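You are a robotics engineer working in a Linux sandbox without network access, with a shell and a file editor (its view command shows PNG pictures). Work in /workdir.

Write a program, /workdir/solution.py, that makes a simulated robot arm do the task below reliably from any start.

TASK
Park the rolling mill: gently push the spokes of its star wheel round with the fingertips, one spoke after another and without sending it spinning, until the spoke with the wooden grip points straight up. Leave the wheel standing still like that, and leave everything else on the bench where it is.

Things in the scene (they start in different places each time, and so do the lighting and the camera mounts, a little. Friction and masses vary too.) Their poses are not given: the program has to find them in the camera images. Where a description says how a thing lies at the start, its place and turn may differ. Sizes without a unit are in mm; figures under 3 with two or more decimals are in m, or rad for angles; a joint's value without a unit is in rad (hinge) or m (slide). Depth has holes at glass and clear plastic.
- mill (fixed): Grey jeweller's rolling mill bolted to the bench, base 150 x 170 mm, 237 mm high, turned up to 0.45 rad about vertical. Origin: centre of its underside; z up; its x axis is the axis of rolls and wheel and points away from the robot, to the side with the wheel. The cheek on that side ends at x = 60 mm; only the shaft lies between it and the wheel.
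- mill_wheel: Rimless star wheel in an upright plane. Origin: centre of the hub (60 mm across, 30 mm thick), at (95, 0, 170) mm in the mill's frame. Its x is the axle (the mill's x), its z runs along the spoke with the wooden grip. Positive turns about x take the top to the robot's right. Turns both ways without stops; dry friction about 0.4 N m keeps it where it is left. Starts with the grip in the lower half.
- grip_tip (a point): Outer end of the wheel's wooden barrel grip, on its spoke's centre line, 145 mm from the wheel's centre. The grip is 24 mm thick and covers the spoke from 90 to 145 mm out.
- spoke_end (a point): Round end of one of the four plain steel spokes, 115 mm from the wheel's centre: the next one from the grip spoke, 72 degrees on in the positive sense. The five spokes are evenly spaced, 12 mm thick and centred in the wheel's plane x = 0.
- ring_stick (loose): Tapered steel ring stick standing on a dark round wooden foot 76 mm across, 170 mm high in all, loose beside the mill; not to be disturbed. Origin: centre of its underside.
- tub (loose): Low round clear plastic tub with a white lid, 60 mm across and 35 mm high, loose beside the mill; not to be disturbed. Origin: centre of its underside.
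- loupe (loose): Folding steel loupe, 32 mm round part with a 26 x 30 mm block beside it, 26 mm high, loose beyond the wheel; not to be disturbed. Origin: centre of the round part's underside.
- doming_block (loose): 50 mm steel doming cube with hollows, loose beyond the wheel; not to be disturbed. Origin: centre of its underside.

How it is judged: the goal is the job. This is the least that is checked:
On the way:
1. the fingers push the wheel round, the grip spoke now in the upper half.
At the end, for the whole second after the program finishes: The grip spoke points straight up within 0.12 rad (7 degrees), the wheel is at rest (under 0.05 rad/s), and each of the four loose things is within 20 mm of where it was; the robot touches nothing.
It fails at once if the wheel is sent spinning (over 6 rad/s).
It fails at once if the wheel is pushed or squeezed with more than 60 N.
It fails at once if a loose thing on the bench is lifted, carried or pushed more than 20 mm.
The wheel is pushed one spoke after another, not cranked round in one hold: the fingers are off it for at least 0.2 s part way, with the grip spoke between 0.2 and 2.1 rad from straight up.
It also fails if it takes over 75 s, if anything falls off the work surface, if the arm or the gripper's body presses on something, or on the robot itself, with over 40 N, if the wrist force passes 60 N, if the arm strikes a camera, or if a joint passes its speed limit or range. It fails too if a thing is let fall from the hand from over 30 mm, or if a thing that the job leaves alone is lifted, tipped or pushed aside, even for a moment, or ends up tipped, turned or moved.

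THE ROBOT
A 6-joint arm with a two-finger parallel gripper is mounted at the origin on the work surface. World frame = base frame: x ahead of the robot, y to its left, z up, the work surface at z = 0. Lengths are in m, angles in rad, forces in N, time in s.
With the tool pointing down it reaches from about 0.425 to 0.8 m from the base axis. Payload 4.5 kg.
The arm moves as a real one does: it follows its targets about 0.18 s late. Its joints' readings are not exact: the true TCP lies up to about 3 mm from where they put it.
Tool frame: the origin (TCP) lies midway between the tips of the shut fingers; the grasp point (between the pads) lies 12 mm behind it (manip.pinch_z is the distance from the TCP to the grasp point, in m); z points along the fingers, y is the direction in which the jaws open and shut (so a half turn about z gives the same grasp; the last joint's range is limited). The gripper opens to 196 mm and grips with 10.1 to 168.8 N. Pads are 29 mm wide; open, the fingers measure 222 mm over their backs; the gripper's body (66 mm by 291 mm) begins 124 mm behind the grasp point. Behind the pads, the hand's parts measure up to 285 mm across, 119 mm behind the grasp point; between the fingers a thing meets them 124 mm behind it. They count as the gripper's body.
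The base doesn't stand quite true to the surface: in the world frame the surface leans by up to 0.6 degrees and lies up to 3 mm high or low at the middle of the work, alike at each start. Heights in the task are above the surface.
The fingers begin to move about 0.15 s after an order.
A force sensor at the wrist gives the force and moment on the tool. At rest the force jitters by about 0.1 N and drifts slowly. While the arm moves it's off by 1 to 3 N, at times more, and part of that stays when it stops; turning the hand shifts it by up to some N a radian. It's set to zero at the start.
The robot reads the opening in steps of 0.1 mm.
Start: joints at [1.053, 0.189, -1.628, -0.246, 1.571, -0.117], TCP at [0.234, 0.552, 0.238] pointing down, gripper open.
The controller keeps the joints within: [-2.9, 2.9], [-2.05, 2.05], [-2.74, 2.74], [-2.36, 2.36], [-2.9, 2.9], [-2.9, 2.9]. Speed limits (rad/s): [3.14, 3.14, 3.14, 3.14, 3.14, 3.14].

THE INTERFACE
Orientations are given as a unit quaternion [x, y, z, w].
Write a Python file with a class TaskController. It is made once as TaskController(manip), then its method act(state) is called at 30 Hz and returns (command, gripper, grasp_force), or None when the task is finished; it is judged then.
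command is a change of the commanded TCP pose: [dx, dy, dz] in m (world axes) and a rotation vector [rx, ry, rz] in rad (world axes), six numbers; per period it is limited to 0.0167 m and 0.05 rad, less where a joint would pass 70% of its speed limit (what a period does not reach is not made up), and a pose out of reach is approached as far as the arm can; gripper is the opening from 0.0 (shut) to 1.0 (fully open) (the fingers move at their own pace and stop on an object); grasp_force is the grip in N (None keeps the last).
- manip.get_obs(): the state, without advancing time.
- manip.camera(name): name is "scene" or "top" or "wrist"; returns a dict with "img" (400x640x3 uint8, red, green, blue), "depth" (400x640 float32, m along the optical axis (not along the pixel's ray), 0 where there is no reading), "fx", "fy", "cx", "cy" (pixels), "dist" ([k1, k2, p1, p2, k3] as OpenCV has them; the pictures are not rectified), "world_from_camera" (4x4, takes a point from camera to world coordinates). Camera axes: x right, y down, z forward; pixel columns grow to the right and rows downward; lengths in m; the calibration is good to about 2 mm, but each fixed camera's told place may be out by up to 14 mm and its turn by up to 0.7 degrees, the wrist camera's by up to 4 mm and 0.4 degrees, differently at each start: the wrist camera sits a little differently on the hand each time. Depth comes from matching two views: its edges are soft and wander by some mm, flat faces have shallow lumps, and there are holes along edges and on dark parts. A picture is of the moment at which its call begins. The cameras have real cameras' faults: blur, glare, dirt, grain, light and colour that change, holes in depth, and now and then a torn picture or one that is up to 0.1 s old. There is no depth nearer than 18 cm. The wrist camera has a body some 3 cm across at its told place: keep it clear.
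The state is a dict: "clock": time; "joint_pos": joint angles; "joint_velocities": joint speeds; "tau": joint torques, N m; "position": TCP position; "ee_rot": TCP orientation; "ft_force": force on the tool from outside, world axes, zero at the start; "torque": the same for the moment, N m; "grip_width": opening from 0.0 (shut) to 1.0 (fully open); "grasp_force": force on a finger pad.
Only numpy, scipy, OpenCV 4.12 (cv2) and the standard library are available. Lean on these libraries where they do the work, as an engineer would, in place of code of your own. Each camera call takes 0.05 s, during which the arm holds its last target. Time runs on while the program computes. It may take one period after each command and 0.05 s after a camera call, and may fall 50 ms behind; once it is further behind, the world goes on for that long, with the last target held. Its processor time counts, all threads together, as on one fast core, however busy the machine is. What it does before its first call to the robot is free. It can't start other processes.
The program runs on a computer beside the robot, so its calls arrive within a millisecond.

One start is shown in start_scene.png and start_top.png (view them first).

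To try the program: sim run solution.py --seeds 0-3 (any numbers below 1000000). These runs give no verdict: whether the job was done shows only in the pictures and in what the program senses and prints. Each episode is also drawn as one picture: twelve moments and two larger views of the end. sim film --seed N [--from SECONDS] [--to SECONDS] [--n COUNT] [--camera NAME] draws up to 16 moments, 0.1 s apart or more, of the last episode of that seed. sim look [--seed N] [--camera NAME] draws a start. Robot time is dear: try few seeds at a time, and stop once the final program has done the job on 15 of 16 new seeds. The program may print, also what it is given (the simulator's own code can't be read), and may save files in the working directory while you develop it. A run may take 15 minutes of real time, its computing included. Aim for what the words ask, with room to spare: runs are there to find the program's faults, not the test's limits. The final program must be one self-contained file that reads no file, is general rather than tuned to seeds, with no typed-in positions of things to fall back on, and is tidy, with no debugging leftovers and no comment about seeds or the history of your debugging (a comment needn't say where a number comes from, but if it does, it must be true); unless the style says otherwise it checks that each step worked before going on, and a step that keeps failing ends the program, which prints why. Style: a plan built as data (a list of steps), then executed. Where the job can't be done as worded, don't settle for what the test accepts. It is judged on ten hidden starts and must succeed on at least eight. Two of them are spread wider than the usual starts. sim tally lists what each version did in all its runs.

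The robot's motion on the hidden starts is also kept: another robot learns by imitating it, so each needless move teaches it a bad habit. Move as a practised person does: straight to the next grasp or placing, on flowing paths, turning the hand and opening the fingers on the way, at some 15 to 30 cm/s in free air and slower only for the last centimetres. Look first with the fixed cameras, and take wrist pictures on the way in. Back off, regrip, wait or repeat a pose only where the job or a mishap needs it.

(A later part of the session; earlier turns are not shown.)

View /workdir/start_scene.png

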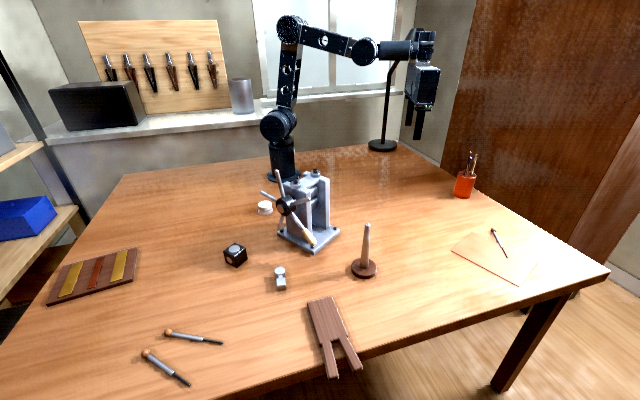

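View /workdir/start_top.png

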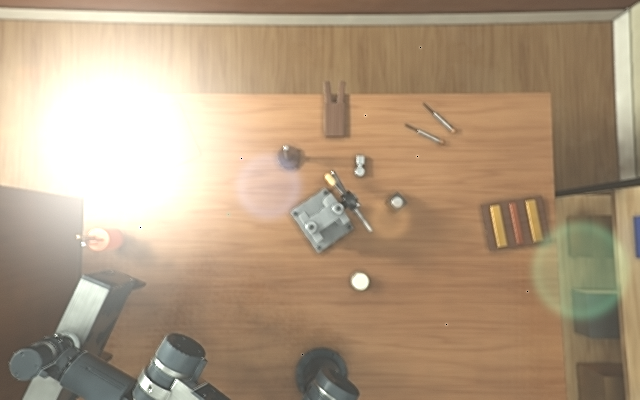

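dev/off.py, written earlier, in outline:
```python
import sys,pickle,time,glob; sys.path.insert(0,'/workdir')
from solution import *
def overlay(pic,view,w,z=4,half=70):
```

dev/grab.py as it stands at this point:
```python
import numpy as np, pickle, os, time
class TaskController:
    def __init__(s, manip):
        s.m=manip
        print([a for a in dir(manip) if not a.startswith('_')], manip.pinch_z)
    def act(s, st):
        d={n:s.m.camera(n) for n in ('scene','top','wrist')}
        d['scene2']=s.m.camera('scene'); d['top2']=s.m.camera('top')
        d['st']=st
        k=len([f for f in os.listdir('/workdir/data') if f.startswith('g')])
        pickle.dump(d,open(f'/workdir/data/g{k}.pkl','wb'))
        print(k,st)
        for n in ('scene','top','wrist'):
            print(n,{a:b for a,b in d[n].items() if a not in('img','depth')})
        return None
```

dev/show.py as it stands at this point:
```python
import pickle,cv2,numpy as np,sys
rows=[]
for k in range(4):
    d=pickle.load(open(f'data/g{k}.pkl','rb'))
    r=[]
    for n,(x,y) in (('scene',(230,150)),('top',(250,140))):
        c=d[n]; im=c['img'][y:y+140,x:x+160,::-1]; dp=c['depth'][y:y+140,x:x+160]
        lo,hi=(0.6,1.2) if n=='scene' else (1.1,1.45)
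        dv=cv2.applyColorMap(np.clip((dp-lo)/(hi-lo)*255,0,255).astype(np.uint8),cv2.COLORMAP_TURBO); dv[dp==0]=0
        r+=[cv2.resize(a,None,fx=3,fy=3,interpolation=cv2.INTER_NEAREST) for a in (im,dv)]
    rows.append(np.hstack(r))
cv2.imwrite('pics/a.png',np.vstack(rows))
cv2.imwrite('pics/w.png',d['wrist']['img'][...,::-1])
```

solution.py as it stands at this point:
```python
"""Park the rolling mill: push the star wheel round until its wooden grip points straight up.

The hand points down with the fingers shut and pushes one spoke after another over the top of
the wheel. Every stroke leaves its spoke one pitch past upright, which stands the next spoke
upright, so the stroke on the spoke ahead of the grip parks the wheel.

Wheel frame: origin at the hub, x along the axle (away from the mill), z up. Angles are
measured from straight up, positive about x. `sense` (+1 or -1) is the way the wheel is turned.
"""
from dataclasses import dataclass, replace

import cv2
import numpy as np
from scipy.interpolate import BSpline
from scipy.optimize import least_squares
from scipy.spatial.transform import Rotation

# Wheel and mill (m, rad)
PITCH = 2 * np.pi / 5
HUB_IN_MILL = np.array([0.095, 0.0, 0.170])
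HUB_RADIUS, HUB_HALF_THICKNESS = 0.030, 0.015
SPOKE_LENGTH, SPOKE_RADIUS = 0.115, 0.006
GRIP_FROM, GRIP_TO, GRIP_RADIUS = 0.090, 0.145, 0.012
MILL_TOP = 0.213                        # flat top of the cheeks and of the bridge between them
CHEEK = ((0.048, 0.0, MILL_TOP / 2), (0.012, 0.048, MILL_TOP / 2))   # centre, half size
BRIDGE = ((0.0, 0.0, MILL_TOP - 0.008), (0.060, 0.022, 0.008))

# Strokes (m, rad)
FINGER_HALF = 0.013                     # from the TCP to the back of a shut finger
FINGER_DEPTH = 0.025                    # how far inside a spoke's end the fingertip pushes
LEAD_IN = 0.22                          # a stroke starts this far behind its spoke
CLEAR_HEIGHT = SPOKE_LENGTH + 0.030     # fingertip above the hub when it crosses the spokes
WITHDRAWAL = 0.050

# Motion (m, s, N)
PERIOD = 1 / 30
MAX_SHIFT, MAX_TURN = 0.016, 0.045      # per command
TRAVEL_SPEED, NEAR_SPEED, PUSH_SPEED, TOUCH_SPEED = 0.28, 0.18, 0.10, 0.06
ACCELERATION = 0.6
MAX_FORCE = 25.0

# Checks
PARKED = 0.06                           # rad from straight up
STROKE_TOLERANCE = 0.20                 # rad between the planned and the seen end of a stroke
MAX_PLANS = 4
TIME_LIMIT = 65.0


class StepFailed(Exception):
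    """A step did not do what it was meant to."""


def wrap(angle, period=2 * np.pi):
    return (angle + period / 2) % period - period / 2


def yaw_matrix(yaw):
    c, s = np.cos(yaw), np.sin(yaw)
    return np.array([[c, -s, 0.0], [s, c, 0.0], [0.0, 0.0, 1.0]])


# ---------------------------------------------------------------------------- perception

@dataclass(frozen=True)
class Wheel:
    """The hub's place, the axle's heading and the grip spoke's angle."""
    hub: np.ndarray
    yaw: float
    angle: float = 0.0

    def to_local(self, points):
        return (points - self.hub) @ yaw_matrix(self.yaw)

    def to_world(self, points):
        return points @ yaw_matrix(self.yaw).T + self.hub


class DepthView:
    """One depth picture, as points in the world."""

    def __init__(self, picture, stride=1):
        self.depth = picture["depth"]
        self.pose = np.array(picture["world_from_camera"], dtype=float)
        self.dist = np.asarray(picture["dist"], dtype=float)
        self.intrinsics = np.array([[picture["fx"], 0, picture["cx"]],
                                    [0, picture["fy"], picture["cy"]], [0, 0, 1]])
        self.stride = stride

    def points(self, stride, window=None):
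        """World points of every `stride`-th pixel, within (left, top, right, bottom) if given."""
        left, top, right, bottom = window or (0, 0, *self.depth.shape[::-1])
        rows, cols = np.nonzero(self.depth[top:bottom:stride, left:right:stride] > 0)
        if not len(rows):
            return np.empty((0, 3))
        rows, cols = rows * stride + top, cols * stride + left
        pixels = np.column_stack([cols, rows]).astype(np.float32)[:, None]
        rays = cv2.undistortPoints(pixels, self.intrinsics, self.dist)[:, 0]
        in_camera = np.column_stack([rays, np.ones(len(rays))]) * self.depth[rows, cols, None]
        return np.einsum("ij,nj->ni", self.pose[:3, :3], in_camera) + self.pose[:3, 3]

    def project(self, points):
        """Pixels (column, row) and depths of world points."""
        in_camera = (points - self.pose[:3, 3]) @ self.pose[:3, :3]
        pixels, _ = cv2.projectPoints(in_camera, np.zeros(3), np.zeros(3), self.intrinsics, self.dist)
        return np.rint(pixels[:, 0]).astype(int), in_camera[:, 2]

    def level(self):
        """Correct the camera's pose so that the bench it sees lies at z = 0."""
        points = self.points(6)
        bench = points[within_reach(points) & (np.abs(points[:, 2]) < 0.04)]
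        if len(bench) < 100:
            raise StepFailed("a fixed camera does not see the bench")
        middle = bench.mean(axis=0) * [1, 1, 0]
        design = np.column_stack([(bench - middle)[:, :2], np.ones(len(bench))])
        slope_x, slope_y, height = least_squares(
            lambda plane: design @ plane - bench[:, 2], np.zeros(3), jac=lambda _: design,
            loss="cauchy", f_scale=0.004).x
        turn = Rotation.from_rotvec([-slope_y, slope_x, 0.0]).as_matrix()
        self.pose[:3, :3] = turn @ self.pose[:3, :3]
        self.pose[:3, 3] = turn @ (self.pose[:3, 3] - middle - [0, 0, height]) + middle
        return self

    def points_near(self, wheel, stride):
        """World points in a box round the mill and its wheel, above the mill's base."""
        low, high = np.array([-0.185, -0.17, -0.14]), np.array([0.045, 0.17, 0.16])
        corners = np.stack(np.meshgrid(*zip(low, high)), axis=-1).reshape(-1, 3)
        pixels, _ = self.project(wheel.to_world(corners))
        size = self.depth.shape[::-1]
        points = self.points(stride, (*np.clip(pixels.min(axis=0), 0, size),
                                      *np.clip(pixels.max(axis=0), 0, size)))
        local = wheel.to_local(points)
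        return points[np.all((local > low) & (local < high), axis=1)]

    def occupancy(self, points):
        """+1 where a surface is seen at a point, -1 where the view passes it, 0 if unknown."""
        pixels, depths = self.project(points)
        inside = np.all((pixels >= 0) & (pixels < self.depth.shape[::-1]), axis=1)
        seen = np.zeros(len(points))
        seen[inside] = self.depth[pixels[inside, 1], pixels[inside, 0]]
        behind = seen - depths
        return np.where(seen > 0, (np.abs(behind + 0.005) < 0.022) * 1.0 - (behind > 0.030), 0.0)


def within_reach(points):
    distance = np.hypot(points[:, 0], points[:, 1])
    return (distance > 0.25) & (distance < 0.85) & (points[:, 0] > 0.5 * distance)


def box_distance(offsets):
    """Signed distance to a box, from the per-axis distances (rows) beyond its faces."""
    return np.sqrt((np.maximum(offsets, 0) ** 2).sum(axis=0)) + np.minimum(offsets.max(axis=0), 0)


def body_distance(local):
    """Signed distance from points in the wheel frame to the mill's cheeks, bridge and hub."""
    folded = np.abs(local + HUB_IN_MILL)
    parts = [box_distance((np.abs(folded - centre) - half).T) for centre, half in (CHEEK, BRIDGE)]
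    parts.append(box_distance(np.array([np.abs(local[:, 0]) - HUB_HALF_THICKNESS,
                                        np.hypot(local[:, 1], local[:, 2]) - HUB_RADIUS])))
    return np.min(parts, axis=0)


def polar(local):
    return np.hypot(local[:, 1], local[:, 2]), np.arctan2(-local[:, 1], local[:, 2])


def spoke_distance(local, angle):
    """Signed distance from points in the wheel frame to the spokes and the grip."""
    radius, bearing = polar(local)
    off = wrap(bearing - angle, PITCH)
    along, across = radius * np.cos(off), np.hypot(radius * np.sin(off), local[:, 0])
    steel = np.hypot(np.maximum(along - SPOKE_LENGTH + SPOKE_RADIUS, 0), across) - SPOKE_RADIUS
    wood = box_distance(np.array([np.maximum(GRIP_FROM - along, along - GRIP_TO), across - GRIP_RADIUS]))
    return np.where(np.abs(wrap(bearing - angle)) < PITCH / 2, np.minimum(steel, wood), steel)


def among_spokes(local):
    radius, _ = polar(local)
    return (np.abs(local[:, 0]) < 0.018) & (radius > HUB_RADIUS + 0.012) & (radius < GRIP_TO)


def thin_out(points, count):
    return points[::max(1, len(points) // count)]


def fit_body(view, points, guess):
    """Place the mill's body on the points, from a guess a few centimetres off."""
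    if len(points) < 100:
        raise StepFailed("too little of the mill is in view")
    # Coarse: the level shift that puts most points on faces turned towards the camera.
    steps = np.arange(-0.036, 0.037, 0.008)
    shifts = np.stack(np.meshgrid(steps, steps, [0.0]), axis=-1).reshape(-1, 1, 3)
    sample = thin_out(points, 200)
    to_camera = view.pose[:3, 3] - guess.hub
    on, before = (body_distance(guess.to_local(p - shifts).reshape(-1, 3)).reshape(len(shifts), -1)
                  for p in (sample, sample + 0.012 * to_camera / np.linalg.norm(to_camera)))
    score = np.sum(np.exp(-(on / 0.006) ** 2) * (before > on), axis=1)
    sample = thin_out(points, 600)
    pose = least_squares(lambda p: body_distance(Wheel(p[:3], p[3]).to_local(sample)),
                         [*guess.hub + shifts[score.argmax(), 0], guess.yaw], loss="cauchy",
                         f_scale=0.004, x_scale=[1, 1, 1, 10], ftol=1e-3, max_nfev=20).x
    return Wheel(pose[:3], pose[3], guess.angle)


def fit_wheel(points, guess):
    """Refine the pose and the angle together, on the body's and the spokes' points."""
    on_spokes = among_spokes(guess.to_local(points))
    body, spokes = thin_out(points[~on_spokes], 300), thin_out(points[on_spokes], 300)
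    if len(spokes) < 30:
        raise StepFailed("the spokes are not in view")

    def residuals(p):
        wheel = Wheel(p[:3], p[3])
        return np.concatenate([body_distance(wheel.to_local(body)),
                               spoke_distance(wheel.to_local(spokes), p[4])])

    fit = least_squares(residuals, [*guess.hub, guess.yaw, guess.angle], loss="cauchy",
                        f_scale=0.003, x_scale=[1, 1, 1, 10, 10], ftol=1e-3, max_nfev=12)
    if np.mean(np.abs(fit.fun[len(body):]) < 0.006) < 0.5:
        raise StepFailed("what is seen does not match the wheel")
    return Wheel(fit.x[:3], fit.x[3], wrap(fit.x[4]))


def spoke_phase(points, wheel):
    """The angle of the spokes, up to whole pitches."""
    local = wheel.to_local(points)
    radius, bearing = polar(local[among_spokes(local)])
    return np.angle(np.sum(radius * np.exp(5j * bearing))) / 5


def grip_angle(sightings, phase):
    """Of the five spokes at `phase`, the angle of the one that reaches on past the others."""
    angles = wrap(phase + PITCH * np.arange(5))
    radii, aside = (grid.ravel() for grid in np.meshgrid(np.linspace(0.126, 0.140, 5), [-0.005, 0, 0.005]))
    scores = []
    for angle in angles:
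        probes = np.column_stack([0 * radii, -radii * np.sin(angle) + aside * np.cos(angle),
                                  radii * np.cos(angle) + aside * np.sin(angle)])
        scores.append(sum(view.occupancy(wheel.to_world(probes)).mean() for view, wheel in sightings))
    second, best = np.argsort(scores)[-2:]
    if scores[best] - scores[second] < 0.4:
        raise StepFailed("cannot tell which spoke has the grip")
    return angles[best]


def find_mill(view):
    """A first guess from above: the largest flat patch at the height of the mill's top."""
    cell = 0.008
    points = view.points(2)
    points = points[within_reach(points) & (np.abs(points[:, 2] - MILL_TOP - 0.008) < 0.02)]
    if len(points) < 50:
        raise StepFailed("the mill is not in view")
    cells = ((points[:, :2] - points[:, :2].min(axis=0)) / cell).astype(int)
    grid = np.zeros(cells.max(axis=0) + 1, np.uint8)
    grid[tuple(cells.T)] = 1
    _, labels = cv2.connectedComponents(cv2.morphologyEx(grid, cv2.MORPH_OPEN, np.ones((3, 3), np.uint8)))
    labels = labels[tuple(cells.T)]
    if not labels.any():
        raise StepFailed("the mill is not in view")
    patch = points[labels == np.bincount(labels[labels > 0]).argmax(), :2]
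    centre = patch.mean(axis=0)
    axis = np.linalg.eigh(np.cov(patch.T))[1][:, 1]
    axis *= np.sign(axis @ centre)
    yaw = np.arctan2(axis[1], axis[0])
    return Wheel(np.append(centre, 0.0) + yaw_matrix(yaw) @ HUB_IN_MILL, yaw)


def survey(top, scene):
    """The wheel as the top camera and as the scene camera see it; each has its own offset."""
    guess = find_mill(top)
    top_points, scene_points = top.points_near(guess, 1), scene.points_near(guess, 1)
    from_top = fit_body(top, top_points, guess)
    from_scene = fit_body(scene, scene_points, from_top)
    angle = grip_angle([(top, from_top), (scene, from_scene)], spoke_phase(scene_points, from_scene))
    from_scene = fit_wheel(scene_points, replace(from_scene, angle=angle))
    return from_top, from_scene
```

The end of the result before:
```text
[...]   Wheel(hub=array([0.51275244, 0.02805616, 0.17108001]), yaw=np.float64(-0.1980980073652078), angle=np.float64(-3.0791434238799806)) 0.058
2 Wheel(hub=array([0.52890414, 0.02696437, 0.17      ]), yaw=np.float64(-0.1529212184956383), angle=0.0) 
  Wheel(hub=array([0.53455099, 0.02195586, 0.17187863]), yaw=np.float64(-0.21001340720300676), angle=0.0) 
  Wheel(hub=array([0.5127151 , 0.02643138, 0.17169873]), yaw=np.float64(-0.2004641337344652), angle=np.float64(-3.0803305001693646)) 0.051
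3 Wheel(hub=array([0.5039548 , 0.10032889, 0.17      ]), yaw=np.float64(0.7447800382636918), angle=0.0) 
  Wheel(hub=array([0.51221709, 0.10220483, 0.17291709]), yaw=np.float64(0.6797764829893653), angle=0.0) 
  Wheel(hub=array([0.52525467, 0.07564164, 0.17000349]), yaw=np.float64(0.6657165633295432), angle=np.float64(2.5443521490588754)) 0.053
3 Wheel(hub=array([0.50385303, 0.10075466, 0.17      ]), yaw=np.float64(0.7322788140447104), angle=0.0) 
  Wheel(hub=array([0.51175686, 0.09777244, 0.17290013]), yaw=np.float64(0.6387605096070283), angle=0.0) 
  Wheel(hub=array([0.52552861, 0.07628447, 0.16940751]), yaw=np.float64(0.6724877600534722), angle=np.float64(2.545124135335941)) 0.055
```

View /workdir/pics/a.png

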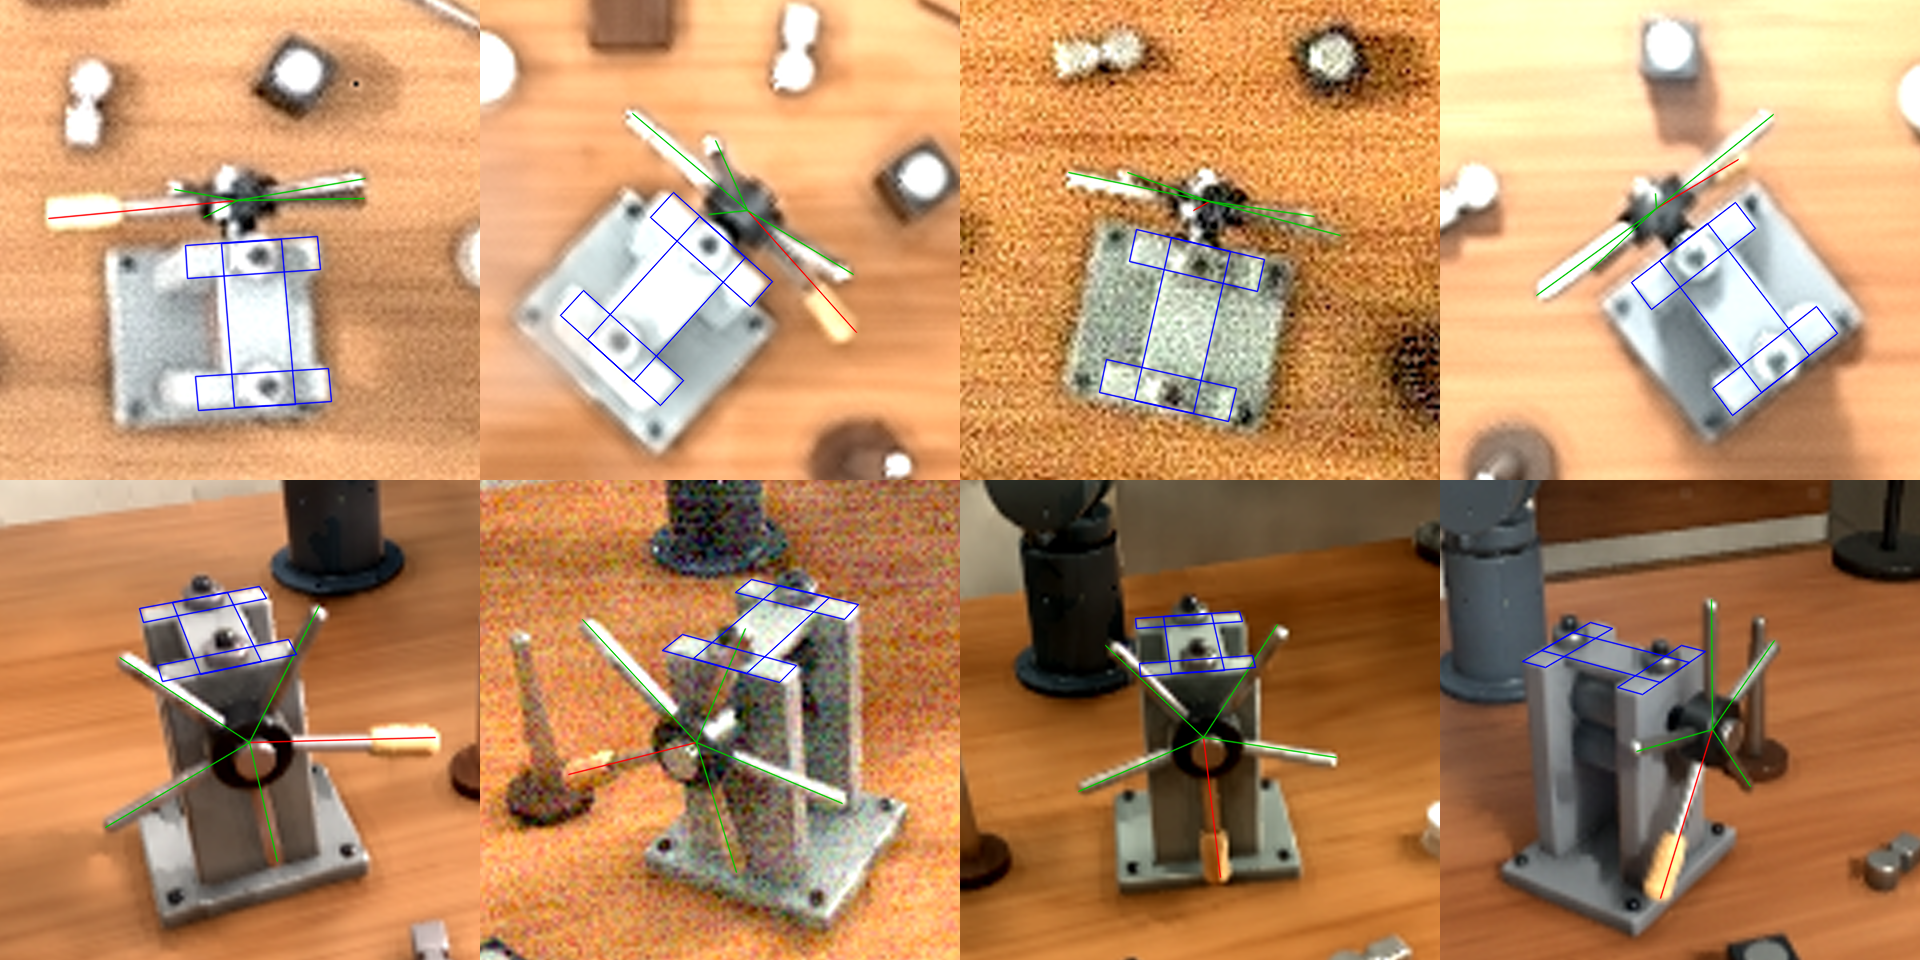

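```bash
cd /workdir; python3 - <<'E'
s=open('solution.py').read()
s=s.replace("CHEEK = ((0.048, 0.0, MILL_TOP / 2), (0.012, 0.048, MILL_TOP / 2))","CHEEK = ((0.045, 0.0, MILL_TOP / 2), (0.015, 0.046, MILL_TOP / 2))")
s=s.replace("def __init__(self, picture, stride=1):","def __init__(self, picture):").replace("        self.stride = stride\n","")
s=s.replace("CLEAR_HEIGHT = SPOKE_LENGTH + 0.030     # fingertip above the hub when it crosses the spokes\n","CLEARANCE = 0.028                       # fingertip above the spokes that it crosses\nTURN_IN = 0.035                         # a push takes over this far before the corner above it\nSHORTEST_STROKE = 0.15\n")
s=s.replace("WITHDRAWAL = 0.050\n","WITHDRAWAL = 0.045\nWRIST_LOOKS = (0.15, 0.10, 0.05, 0.01)   # distances before the end of the reach\n")
s+='''

# ------------------------------------------------------------------------------ planning

@dataclass(frozen=True)
class Step:
    """One entry of a plan: a TaskController method and the spoke that it is about."""
    action: str
    sense: int = 0
    spoke: int = 0      # pitches ahead of the grip spoke

    def lean(self, wheel):
        """How far past upright the spoke stands, in the sense of the turn."""
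        return wrap(self.sense * wheel.angle + self.spoke * PITCH)


def make_plan(angle, approach):
    """The steps that bring the grip from `angle` to the top, the short way round."""
    sense = -1 if angle > 0 else 1
    spokes = (2, 1) if abs(angle) > PITCH + SHORTEST_STROKE else (1,)
    plan = []
    for spoke in spokes:
        plan += [Step("cross" if plan else approach, sense, spoke), Step("push", sense, spoke)]
    return plan + [Step("withdraw", sense)]


def pushing_point(lean, sense):
    """Where the TCP is, in the wheel frame, when the fingers touch a spoke from behind."""
    if lean >= 0:
        # The fingertip's edge lies on the spoke's side.
        radius = SPOKE_LENGTH - FINGER_DEPTH
        ahead = radius * np.sin(lean) - SPOKE_RADIUS * np.cos(lean)
        height = radius * np.cos(lean) + SPOKE_RADIUS * np.sin(lean)
    else:
        # The finger's back meets the spoke's end. It rises faster than that end does,
        # so friction helps the turn and cannot wedge the spoke.
        ahead = SPOKE_LENGTH * np.sin(lean) - SPOKE_RADIUS
        height = SPOKE_LENGTH * np.cos(lean) - FINGER_DEPTH + 0.015 * lean
    return np.array([0.0, -sense * (ahead - FINGER_HALF), height])


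def crossing_height(wheel):
    """A fingertip height, above the hub, that clears every spoke."""
    lengths = np.array([GRIP_TO + GRIP_RADIUS / 2] + 4 * [SPOKE_LENGTH + SPOKE_RADIUS])
    return np.max(lengths * np.cos(wheel.angle + PITCH * np.arange(5))) + CLEARANCE


def corner_above(step, wheel):
    """The corner, clear of the spokes, round which the fingers come down behind a spoke."""
    start = pushing_point(step.lean(wheel) - LEAD_IN, step.sense)
    return np.array([0.0, start[1] + step.sense * 0.012, crossing_height(wheel)])


def short_of(corner, origin):
    """The point TURN_IN before `corner` on the way from `origin`."""
    way = corner - origin
    length = np.linalg.norm(way)
    return corner - way * min(0.5, TURN_IN / max(length, 1e-6))


class Path:
    """A smooth curve guided by a polygon, timed within speed and acceleration limits."""

    def __init__(self, polygon, speeds, start_speed, end_speed):
        count = len(polygon)
        degree = min(2, count - 1)
        knots = np.r_[np.zeros(degree), np.linspace(0, 1, count - degree + 1), np.ones(degree)]
        curve = BSpline(knots, np.column_stack([polygon, np.broadcast_to(speeds, count)]), degree)
        samples = curve(np.linspace(0, 1, 300))
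        self.points, speed = samples[:, :3], samples[:, 3]
        chords = np.diff(self.points, axis=0)
        lengths = np.maximum(np.linalg.norm(chords, axis=1), 1e-9)
        bend = np.linalg.norm(np.diff(chords / lengths[:, None], axis=0), axis=1) / lengths[1:]
        speed[1:-1] = np.minimum(speed[1:-1], np.sqrt(ACCELERATION / np.maximum(bend, 1e-6)))
        speed[0], speed[-1] = start_speed, end_speed
        self.distances = np.r_[0, np.cumsum(lengths)]
        gain = 2 * ACCELERATION * self.distances
        squared = np.minimum(np.minimum.accumulate(speed ** 2 - gain) + gain,
                             np.minimum.accumulate((speed ** 2 + gain)[::-1])[::-1] - gain)
        speed = np.sqrt(np.maximum(squared, 1e-8))
        self.times = np.r_[0, np.cumsum(2 * lengths / (speed[1:] + speed[:-1]))]
        self.end_speed = speed[-1]

    def at(self, time):
        """The point at `time` and the distance left from there."""
        point = np.array([np.interp(time, self.times, axis) for axis in self.points.T])
        return point, self.distances[-1] - np.interp(time, self.times, self.distances)


# ----------------------------------------------------------------------------- execution

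class TaskController:
    def __init__(self, manip):
        self.manip = manip
        self.state = None
        self.wheel = None           # best estimate, in the arm's frame
        self.frame = None           # the frame that paths run in; eases towards self.wheel
        self.in_scene = None        # the wheel where the scene camera sees it
        self.target = None          # commanded TCP position
        self.hand = None            # commanded TCP orientation
        self.speed = 0.0
        self.stroke_end = PITCH     # commanded lean that leaves a spoke one pitch past upright
        self.expected = None        # grip angle that the last stroke should have left
        self.program = self.run()

    def act(self, state):
        self.state = state
        command = next(self.program, None)
        return None if command is None else (command, 0.0, None)

    def run(self):
        """Look, plan and execute; after a failed step, get clear and plan again."""
        self.target = np.array(self.state["position"], dtype=float)
        self.hand = Rotation.from_quat(self.state["ee_rot"])
        plan, failures = [Step("look")], 0
        while plan:
            step = plan.pop(0)
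            try:
                plan += (yield from getattr(self, step.action)(step)) or []
            except StepFailed as failure:
                failures += 1
                print(f"{step.action} failed: {failure}")
                if failures >= MAX_FAILURES or self.state["clock"] > TIME_LIMIT:
                    print("Giving up: the wheel is not parked.")
                    return
                plan = [Step("look" if self.wheel is None else "recover")]
        print(f"Parked: the grip is {self.wheel.angle:+.3f} rad from straight up.")

    # Steps. Each is a generator of commands, and may return further steps for the plan.

    def look(self, _):
        """Find the mill and the grip with the fixed cameras, and plan the job."""
        yield np.zeros(6)
        from_top, self.in_scene = survey(*(DepthView(self.manip.camera(name)).level()
                                           for name in ("top", "scene")))
        self.wheel = self.frame = replace(self.in_scene, hub=(from_top.hub + self.in_scene.hub) / 2)
        return make_plan(self.wheel.angle, "reach")

    def reach(self, step):
        """Swing over to the wheel, turning the hand, and locate it with the wrist camera."""
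        corner = self.frame.to_world(corner_above(step, self.wheel))
        ends = np.array([self.target[:2], corner[:2]])
        halfway = ends.sum(axis=0) / np.linalg.norm(ends.sum(axis=0)) * np.linalg.norm(ends, axis=1).mean()
        bend = np.append(halfway, corner[2] + 0.02)
        polygon = self.frame.to_local(np.array([self.target, bend, short_of(corner, bend)]))
        path = Path(polygon, [TRAVEL_SPEED, TRAVEL_SPEED, NEAR_SPEED], self.speed, NEAR_SPEED)
        looks, sightings = list(WRIST_LOOKS), []
        for command, left in self.follow(path):
            yield command
            if looks and left < looks[0]:
                looks.pop(0)
                self.look_from_wrist(sightings)
        if not sightings:
            raise StepFailed("the wrist camera does not find the wheel")

    def cross(self, step):
        """Lift off and pass over the spokes to the next one, checking the last stroke on the way."""
        here, corner = self.frame.to_local(self.target), corner_above(step, self.wheel)
        apex = np.array([0.0, here[1] + 0.1 * (corner[1] - here[1]), corner[2]])
        yield from self.move(Path([here, apex, short_of(corner, apex)], NEAR_SPEED, self.speed, PUSH_SPEED))
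        self.check_stroke(step.sense)

    def push(self, step):
        """Come down behind a spoke and push it round until it is one pitch past upright."""
        lean = step.lean(self.wheel)
        leans = np.linspace(lean - LEAD_IN, self.stroke_end, 2 + int((self.stroke_end - lean + LEAD_IN) / 0.12))
        polygon = [self.frame.to_local(self.target), corner_above(step, self.wheel),
                   *(pushing_point(each, step.sense) for each in leans)]
        speeds = [NEAR_SPEED, NEAR_SPEED, *np.interp(leans - lean, [0.1, 0.3], [TOUCH_SPEED, PUSH_SPEED])]
        yield from self.move(Path(polygon, speeds, self.speed, 0.0), MAX_FORCE)
        yield from self.settle()
        self.expected = step.sense * (1 - step.spoke) * PITCH
        self.wheel = replace(self.wheel, angle=self.expected)

    def withdraw(self, step):
        """Lift the fingers off the spoke and check that the grip points up."""
        here = self.frame.to_local(self.target)
        yield from self.move(Path([here, here + [0, 0, WITHDRAWAL]], NEAR_SPEED, self.speed, 0.0))
        self.check_stroke(step.sense)
        if abs(self.wheel.angle) > PARKED:
            raise StepFailed(f"the grip is {self.wheel.angle:+.3f} rad from straight up")

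    def recover(self, _):
        """Rise clear of the wheel, see how it stands now, and plan from there."""
        self.expected = None
        here = self.frame.to_local(self.target)
        above = np.array([0.0, here[1], max(here[2], GRIP_TO + CLEARANCE)])
        yield from self.move(Path([here, above], NEAR_SPEED, 0.0, 0.0))
        yield from self.settle()
        _, self.in_scene = survey(*(DepthView(self.manip.camera(name)).level() for name in ("top", "scene")))
        self.wheel = replace(self.wheel, angle=self.in_scene.angle)
        return make_plan(self.wheel.angle, "cross")

    # Looking

    def without_fingers(self, points, seen):
        """Drop the points of the robot's own fingers from a view that has the wheel at `seen`."""
        from_tip = seen.to_local(points) - self.wheel.to_local(np.asarray(self.state["position"]))
        return points[(np.abs(from_tip[:, :2]).max(axis=1) > 0.03) | (from_tip[:, 2] < -0.008)]

    def look_from_wrist(self, sightings):
        """Add a wrist sighting and take the median, which outvotes a late or torn picture."""
        view = DepthView(self.manip.camera("wrist"))
        points = self.without_fingers(view.points_near(self.wheel, 4), self.wheel)
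        try:
            seen = fit_wheel(points, fit_body(view, points, self.wheel))
        except StepFailed:
            return
        sightings.append([*seen.hub, seen.yaw])
        pose = np.median(sightings, axis=0)
        self.wheel = replace(self.wheel, hub=pose[:3], yaw=pose[3])

    def check_stroke(self, sense):
        """See where the last stroke left the wheel; the next one makes up for the difference."""
        if self.expected is None:
            return
        points = DepthView(self.manip.camera("scene")).level().points_near(self.in_scene, 1)
        points = self.without_fingers(points, self.in_scene)
        angle = self.expected + wrap(spoke_phase(points, self.in_scene) - self.expected, PITCH)
        self.wheel = replace(self.wheel, angle=fit_wheel(points, replace(self.in_scene, angle=angle)).angle)
        miss = wrap(self.wheel.angle - self.expected)
        if abs(miss) > STROKE_TOLERANCE:
            raise StepFailed(f"the stroke left the wheel {miss:+.2f} rad off")
        self.stroke_end -= sense * miss

    # Moving

    def command_to(self, point, hand):
        """The command, within one period's limits, towards a point in the wheel frame."""
        self.frame = Wheel(self.frame.hub + 0.2 * (self.wheel.hub - self.frame.hub),
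                           self.frame.yaw + 0.2 * (self.wheel.yaw - self.frame.yaw))
        shift = self.frame.to_world(point) - self.target
        shift *= MAX_SHIFT / max(np.linalg.norm(shift), MAX_SHIFT)
        turn = (hand * self.hand.inv()).as_rotvec()
        turn *= MAX_TURN / max(np.linalg.norm(turn), MAX_TURN)
        self.target = self.target + shift
        self.hand = Rotation.from_rotvec(turn) * self.hand
        return np.concatenate([shift, turn])

    def follow(self, path):
        """Commands along a path, each with the distance left; the hand lines up on the way."""
        first_hand, time, clock = self.hand, 0.0, self.state["clock"]
        while time < path.times[-1]:
            time += np.clip(self.state["clock"] - clock, PERIOD, 2 * PERIOD)
            clock = self.state["clock"]
            point, left = path.at(time)
            # Fingers down, jaws in the wheel's plane, wrist camera on the side away from the mill.
            lined_up = Rotation.from_euler("xz", [np.pi, self.frame.yaw])
            share = (1 - np.cos(np.pi * min(1.0, time / path.times[-1]))) / 2
            hand = Rotation.from_rotvec(share * (lined_up * first_hand.inv()).as_rotvec()) * first_hand
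            yield self.command_to(point, hand), left
        self.speed = path.end_speed

    def move(self, path, max_force=np.inf):
        """Follow a path, and stop if the hand meets more than `max_force`."""
        unloaded = np.array(self.state["ft_force"])
        for command, _ in self.follow(path):
            yield command
            force = np.linalg.norm(self.state["ft_force"] - unloaded)
            if force > max_force:
                raise StepFailed(f"the fingers met {force:.0f} N")

    def settle(self):
        """Let the arm catch up with its target."""
        for _ in range(12):
            if np.linalg.norm(self.state["position"] - self.target) < 0.0015:
                return
            yield np.zeros(6)
'''
s=s.replace("MAX_PLANS","MAX_FAILURES")
open('solution.py','w').write(s)
E
cat > dev/tail.py <<'E'

# ---- development logging
import pickle as _pk
_Base=TaskController
class _M:
    def __init__(s,m,log): s.m=m; s.log=log
    def camera(s,n):
        st=s.m.get_obs(); p=s.m.camera(n); s.log['pics'].append((n,st,p)); return p
class TaskController(_Base):
    def __init__(s,m):
        s.log={'pics':[],'tr':[]}; super().__init__(_M(m,s.log)); s.done=0
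    def look_from_wrist(s,si):
        n=len(si); super().look_from_wrist(si)
        print('  wrist t=%.2f'%s.state['clock'],np.round(si[-1],4) if len(si)>n else None)
    def check_stroke(s,sense):
        try: super().check_stroke(sense)
        finally: print('  check t=%.2f angle %.3f expected %s end %.3f'%(s.state['clock'],s.wheel.angle,s.expected,s.stroke_end))
    def look(s,st):
        r=yield from super().look(st); print('  look',s.wheel); return r
    def act(s,st):
        if not s.done:
            r=super().act(st)
            w=s.wheel
            s.log['tr'].append((st,s.target.copy(),None if w is None else (w.hub,w.yaw,w.angle)))
            if r is not None: return r
            s.done=st['clock']; print('  done',s.done)
        if st['clock']<s.done+0.5: return np.zeros(6),0.0,None
        for n in('wrist','scene','scene','top'): s.manip.camera(n)
        s.log['scene']=(s.in_scene.hub,s.in_scene.yaw)
        name='r_%+.3f_%+.3f'%tuple(np.round(s.in_scene.hub[:2],2)); print('  ',name)
        _pk.dump(s.log,open('/workdir/data/'+name+'.pkl','wb'))
E
cat solution.py dev/tail.py > dev/logged.py; sim run dev/logged.py --seeds 3; ls pics data
```

```text
seed 3: ran (12.57 s)
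  peaks (forces smoothed over 0.04 s; joint_speed as a share of its limit): {'wrist_N': 8.66, 'joint_speed': 0.16}
  printed:
      look Wheel(hub=array([ 0.61005123, -0.17879345,  0.17029467]), yaw=np.float64(0.08676987702019626), angle=np.float64(-1.8174031298242912))
      wrist t=2.97 [ 0.6078 -0.1702  0.1704  0.0567]
      wrist t=3.22 [ 0.6081 -0.1707  0.1709  0.059 ]
      wrist t=3.50 [ 0.6079 -0.1712  0.1715  0.0648]
      wrist t=3.72 [ 0.6084 -0.172   0.1716  0.0783]
      check t=7.00 angle -1.273 expected -1.2566370614359172 end 1.273
      check t=10.55 angle -0.027 expected 0.0 end 1.300
    Parked: the grip is -0.027 rad from straight up.
      done 10.55
       r_+0.610_-0.170
seed 3 drawn, picture: /workdir/pics/film_5_3.png
1 run
data:
g0.pkl
g1.pkl
g2.pkl
g3.pkl
r_+0.610_-0.170.pkl

pics:
a.png
film_5_3.png
w.png
```

View /workdir/pics/film_5_3.png

```bash
cd /workdir; cat > dev/ana.py <<'E'
import sys; sys.path.insert(0,'/workdir/dev')
from off import *
L=pickle.load(open(sys.argv[1],'rb'))
W=Wheel(*L['tr'][-1][2]); S=Wheel(*L['scene'])
for i,(st,tg,w) in enumerate(L['tr']):
    if i%4==0 and w:
        print('%.2f'%st['clock'],np.round(W.to_local(tg)*1e3),np.round(W.to_local(st['position'])*1e3),np.round(st['ft_force']@yaw_matrix(W.yaw),1),round(st['grip_width'],2))
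ims=[]
for n,st,p in L['pics']:
    if n=='wrist':
        w=[t[2] for t in L['tr'] if t[0]['clock']<=st['clock']+.01][-1]
        v=DepthView(p); ims.append(cv2.resize(overlay(p,v,Wheel(W.hub,W.yaw,w[2]),2,200),(640,640)))
n,st,p=L['pics'][-2]; ims.append(overlay(p,DepthView(p).level(),replace(S,angle=W.angle),4,80))
cv2.imwrite('pics/a.png',np.vstack([np.hstack(ims[:3]),np.hstack(ims[-3:])]))
E
python3 dev/ana.py data/r_+0.610_-0.170.pkl
```

View /workdir/pics/a.png

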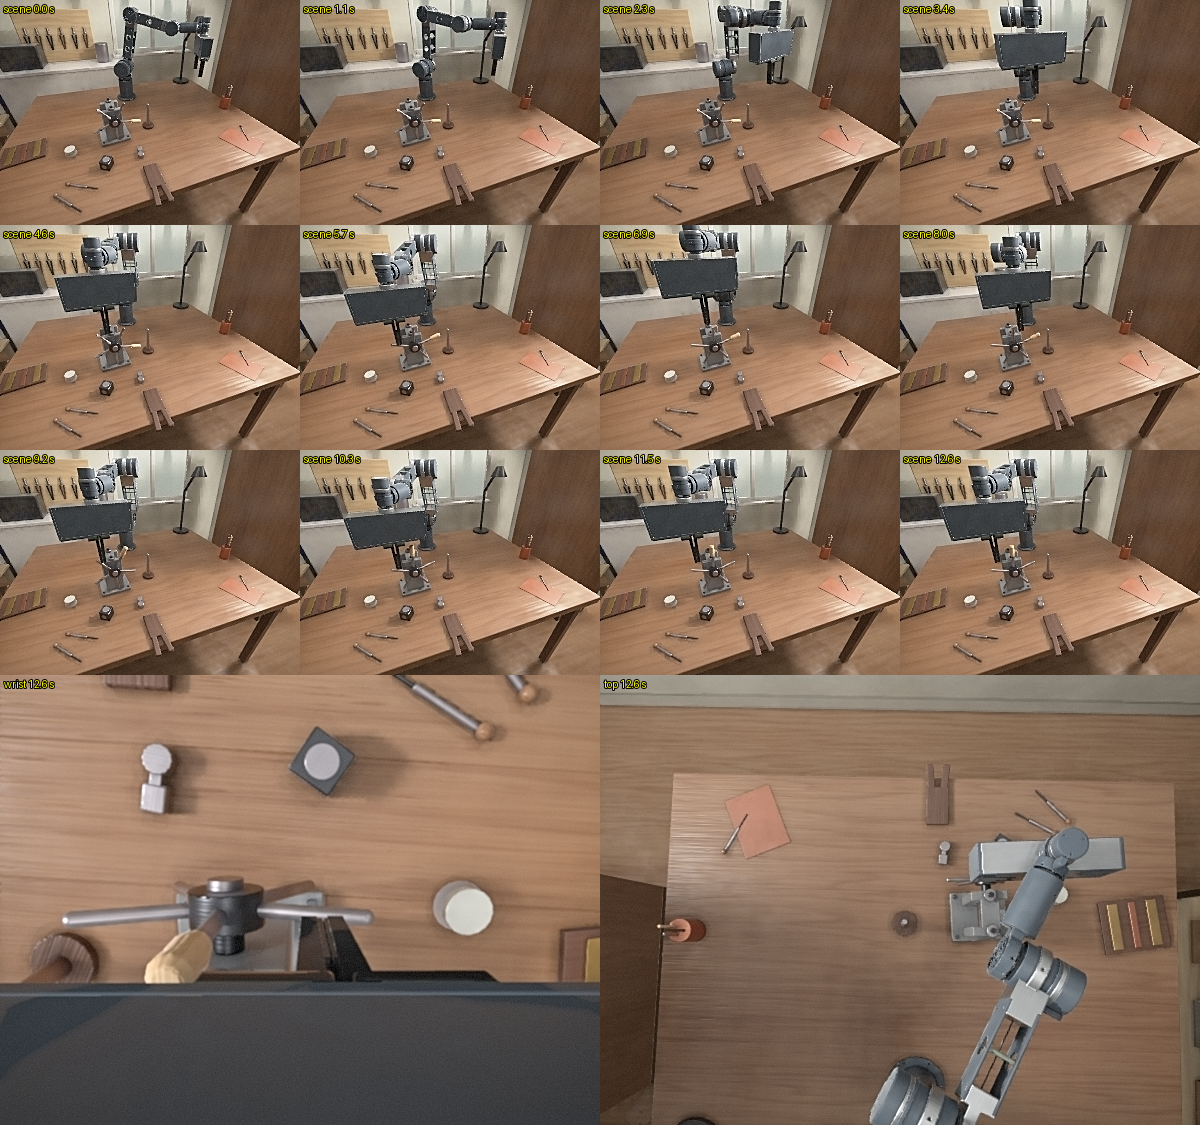

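```text
0.23 [-323.  739.   69.] [-328.  745.   67.] [-0.6  0.5 -0.7] 0.95
0.37 [-310.  726.   72.] [-325.  742.   69.] [-1.1  1.3 -0.6] 0.8
0.50 [-291.  704.   77.] [-316.  732.   71.] [-1.9 -0.  -0.1] 0.65
0.63 [-267.  677.   83.] [-300.  715.   75.] [-0.8  1.1  1.1] 0.5
0.77 [-243.  649.   89.] [-278.  691.   80.] [-0.7  0.2 -1.3] 0.35
0.90 [-221.  620.   94.] [-255.  664.   86.] [ 0.7  1.7 -1. ] 0.2
1.03 [-199.  590.  100.] [-232.  636.   92.] [-0.3  1.2 -1.6] 0.05
1.17 [-179.  561.  105.] [-210.  607.   97.] [ 0.6  1.  -0.4] 0.0
1.30 [-159.  531.  109.] [-189.  577.  102.] [ 0.1 -0.9  0.1] 0.0
1.43 [-141.  500.  113.] [-170.  547.  106.] [1.2 0.2 0.8] 0.0
1.57 [-123.  469.  117.] [-151.  517.  111.] [ 0.1 -1.8  0.3] 0.0
1.70 [-107.  439.  121.] [-133.  486.  115.] [ 1.2 -0.3  1.7] 0.0
1.83 [-92. 408. 124.] [-116.  456.  118.] [ 0.2 -2.5  0.5] 0.0
1.97 [-79. 377. 126.] [-101.  425.  122.] [ 0.7 -1.7 -0.2] 0.0
2.10 [-66. 346. 128.] [-86. 394. 126.] [-0.9 -0.8  0.6] 0.0
2.23 [-55. 315. 130.] [-73. 363. 128.] [ 1.2 -1.7  0.6] 0.0
2.37 [-45. 285. 132.] [-61. 332. 130.] [1.3 0.2 0.2] 0.0
2.50 [-36. 255. 133.] [-51. 302. 132.] [ 0.1 -2.3 -0.3] 0.0
2.63 [-28. 226. 134.] [-41. 272. 133.] [ 2.3 -0.8 -1.9] 0.0
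2.77 [-21. 196. 134.] [-33. 242. 134.] [ 0.8 -1.9 -0.6] 0.0
2.90 [-16. 168. 134.] [-25. 213. 135.] [-0.6 -1.  -1.7] 0.0
3.08 [ -9. 138. 134.] [-17. 175. 135.] [-1.6 -2.9 -1. ] 0.0
3.22 [ -5. 113. 134.] [-12. 152. 135.] [ 0.3 -2.7  0.3] 0.0
3.40 [ -2.  81. 134.] [ -6. 122. 135.] [-0.4 -0.1 -0.6] 0.0
3.58 [ -1.  50. 133.] [ -2.  87. 134.] [-0.4 -3.7  0.1] 0.0
3.72 [ -0.  26. 132.] [ -1.  65. 133.] [ 0.9 -1.5  0.5] 0.0
3.90 [ -0.   7. 129.] [ -0.  36. 132.] [ 0.6 -1.6  0.1] 0.0
4.03 [ -0. -10. 119.] [ -0.  18. 131.] [ 0.7 -2.2  0.6] 0.0
4.17 [ -0. -17. 104.] [  0.  -1. 124.] [ 0.8 -2.4  0.5] 0.0
4.30 [ -0. -21.  92.] [  0. -13. 112.] [ 0.9 -2.6  0.4] 0.0
4.43 [ -0. -25.  83.] [  0. -18.  99.] [-0.1 -1.7 -0.1] 0.0
4.57 [ -0. -31.  79.] [  0. -23.  88.] [ 0.3 -1.  -0.3] 0.0
4.70 [ -0. -38.  74.] [  0. -28.  82.] [ 0.6 -1.1  0.3] 0.0
4.83 [ -0. -44.  69.] [  0. -34.  77.] [ 0.1 -0.8 -0.9] 0.0
4.97 [ -0. -51.  64.] [  0. -41.  72.] [ 0.  -1.6 -0.3] 0.0
5.10 [ -0. -58.  55.] [  1. -47.  67.] [-2.6  0.5  4.9] 0.0
5.23 [ -0. -65.  45.] [  1. -54.  61.] [-1.2 -0.6  6. ] 0.0
5.37 [ -0. -70.  35.] [  1. -61.  51.] [ 0.2 -0.8  6.8] 0.0
5.50 [ -0. -71.  34.] [  1. -68.  42.] [ 1.2 -2.6  4.9] 0.0
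5.63 [ -0. -71.  34.] [  1. -70.  36.] [ 3.3 -2.4  4.9] 0.0
5.77 [ -0. -71.  34.] [  1. -71.  35.] [ 3.4 -2.3  5.5] 0.0
5.90 [ -0. -71.  34.] [  1. -71.  35.] [ 3.2 -2.2  5.3] 0.0
6.03 [ -0. -70.  42.] [  1. -71.  35.] [ 3.6 -2.4  5.4] 0.0
6.17 [ -0. -67.  60.] [ -1. -70.  36.] [-0.2 -2.1 -2.4] 0.0
6.30 [ -0. -60.  83.] [ -1. -68.  49.] [-0.3 -1.7 -0.9] 0.0
6.43 [ -0. -51. 106.] [ -0. -64.  70.] [ 0.8 -2.2 -1.3] 0.0
6.57 [ -0. -37. 125.] [ -0. -56.  92.] [ 0.3 -1.7  0.2] 0.0
6.70 [ -0. -18. 140.] [ -0. -45. 113.] [-0.  -1.2 -0.1] 0.0
6.83 [ -0.   4. 148.] [ -0. -29. 130.] [-0.1 -1.9 -0.1] 0.0
6.97 [  0.  21. 149.] [  0.  -8. 142.] [ 0.9 -0.6  0.5] 0.0
7.15 [  0.  42. 145.] [  1.  16. 148.] [ 1.3 -2.8 -0.6] 0.0
7.28 [  0.  51. 134.] [ -0.  33. 146.] [ 0.8 -1.5  0.4] 0.0
7.42 [  0.  52. 117.] [  0.  46. 139.] [ 0.3 -0.3  0.4] 0.0
7.55 [  0.  49. 103.] [  0.  51. 125.] [ 0.9 -1.2 -1.5] 0.0
7.68 [ 0. 46. 92.] [  0.  51. 111.] [-0.6 -1.6 -0.2] 0.0
7.82 [ 0. 41. 85.] [ 0. 48. 99.] [-0.2 -2.2  0.1] 0.0
7.95 [ 0. 34. 87.] [-0. 44. 90.] [-0.1 -1.2 -0.7] 0.0
8.08 [ 0. 26. 89.] [-0. 38. 87.] [ 0.4 -1.1 -1.1] 0.0
8.22 [-0. 18. 90.] [ 0. 30. 88.] [-0.4 -1.6 -0.3] 0.0
8.35 [-0. 10. 90.] [ 0. 22. 89.] [ 0.7 -1.6  0.2] 0.0
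8.48 [-0. -0. 89.] [ 0. 15. 90.] [-2.1  2.9  2.4] 0.0
8.62 [ -0. -12.  86.] [ 0.  6. 90.] [-2.2  3.7  3.8] 0.0
8.75 [ -0. -25.  82.] [ 1. -5. 89.] [-1.2  3.   6.6] 0.0
8.88 [ -0. -37.  75.] [  1. -18.  85.] [-0.8  0.8  7.4] 0.0
9.02 [ -0. -47.  67.] [  1. -30.  80.] [0.3 0.3 7.4] 0.0
9.15 [ -0. -56.  57.] [  1. -41.  74.] [ 0.3 -0.3  7. ] 0.0
9.28 [ -0. -64.  47.] [  1. -51.  65.] [0.1 0.6 6. ] 0.0
9.42 [ -0. -70.  36.] [  2. -60.  55.] [ 0.3 -1.7  7.5] 0.0
9.55 [ -0. -71.  32.] [  2. -67.  45.] [ 3.  -4.6  7. ] 0.0
9.68 [ -0. -71.  32.] [  1. -71.  37.] [ 3.6 -3.4  5.2] 0.0
9.82 [ -0. -71.  32.] [  1. -72.  35.] [ 4.2 -2.8  5.2] 0.0
9.95 [ -0. -71.  32.] [  1. -72.  35.] [ 3.7 -2.9  5.3] 0.0
10.08 [ -0. -71.  38.] [  1. -72.  35.] [ 3.5 -2.7  5.1] 0.0
10.22 [ -0. -71.  54.] [  0. -72.  35.] [ 0.8 -1.9 -0.7] 0.0
10.35 [ -0. -71.  71.] [ -1. -71.  44.] [-0.3 -1.6 -1.7] 0.0
10.48 [ -0. -71.  77.] [  0. -71.  61.] [-0.6 -1.6  0.2] 0.0
```

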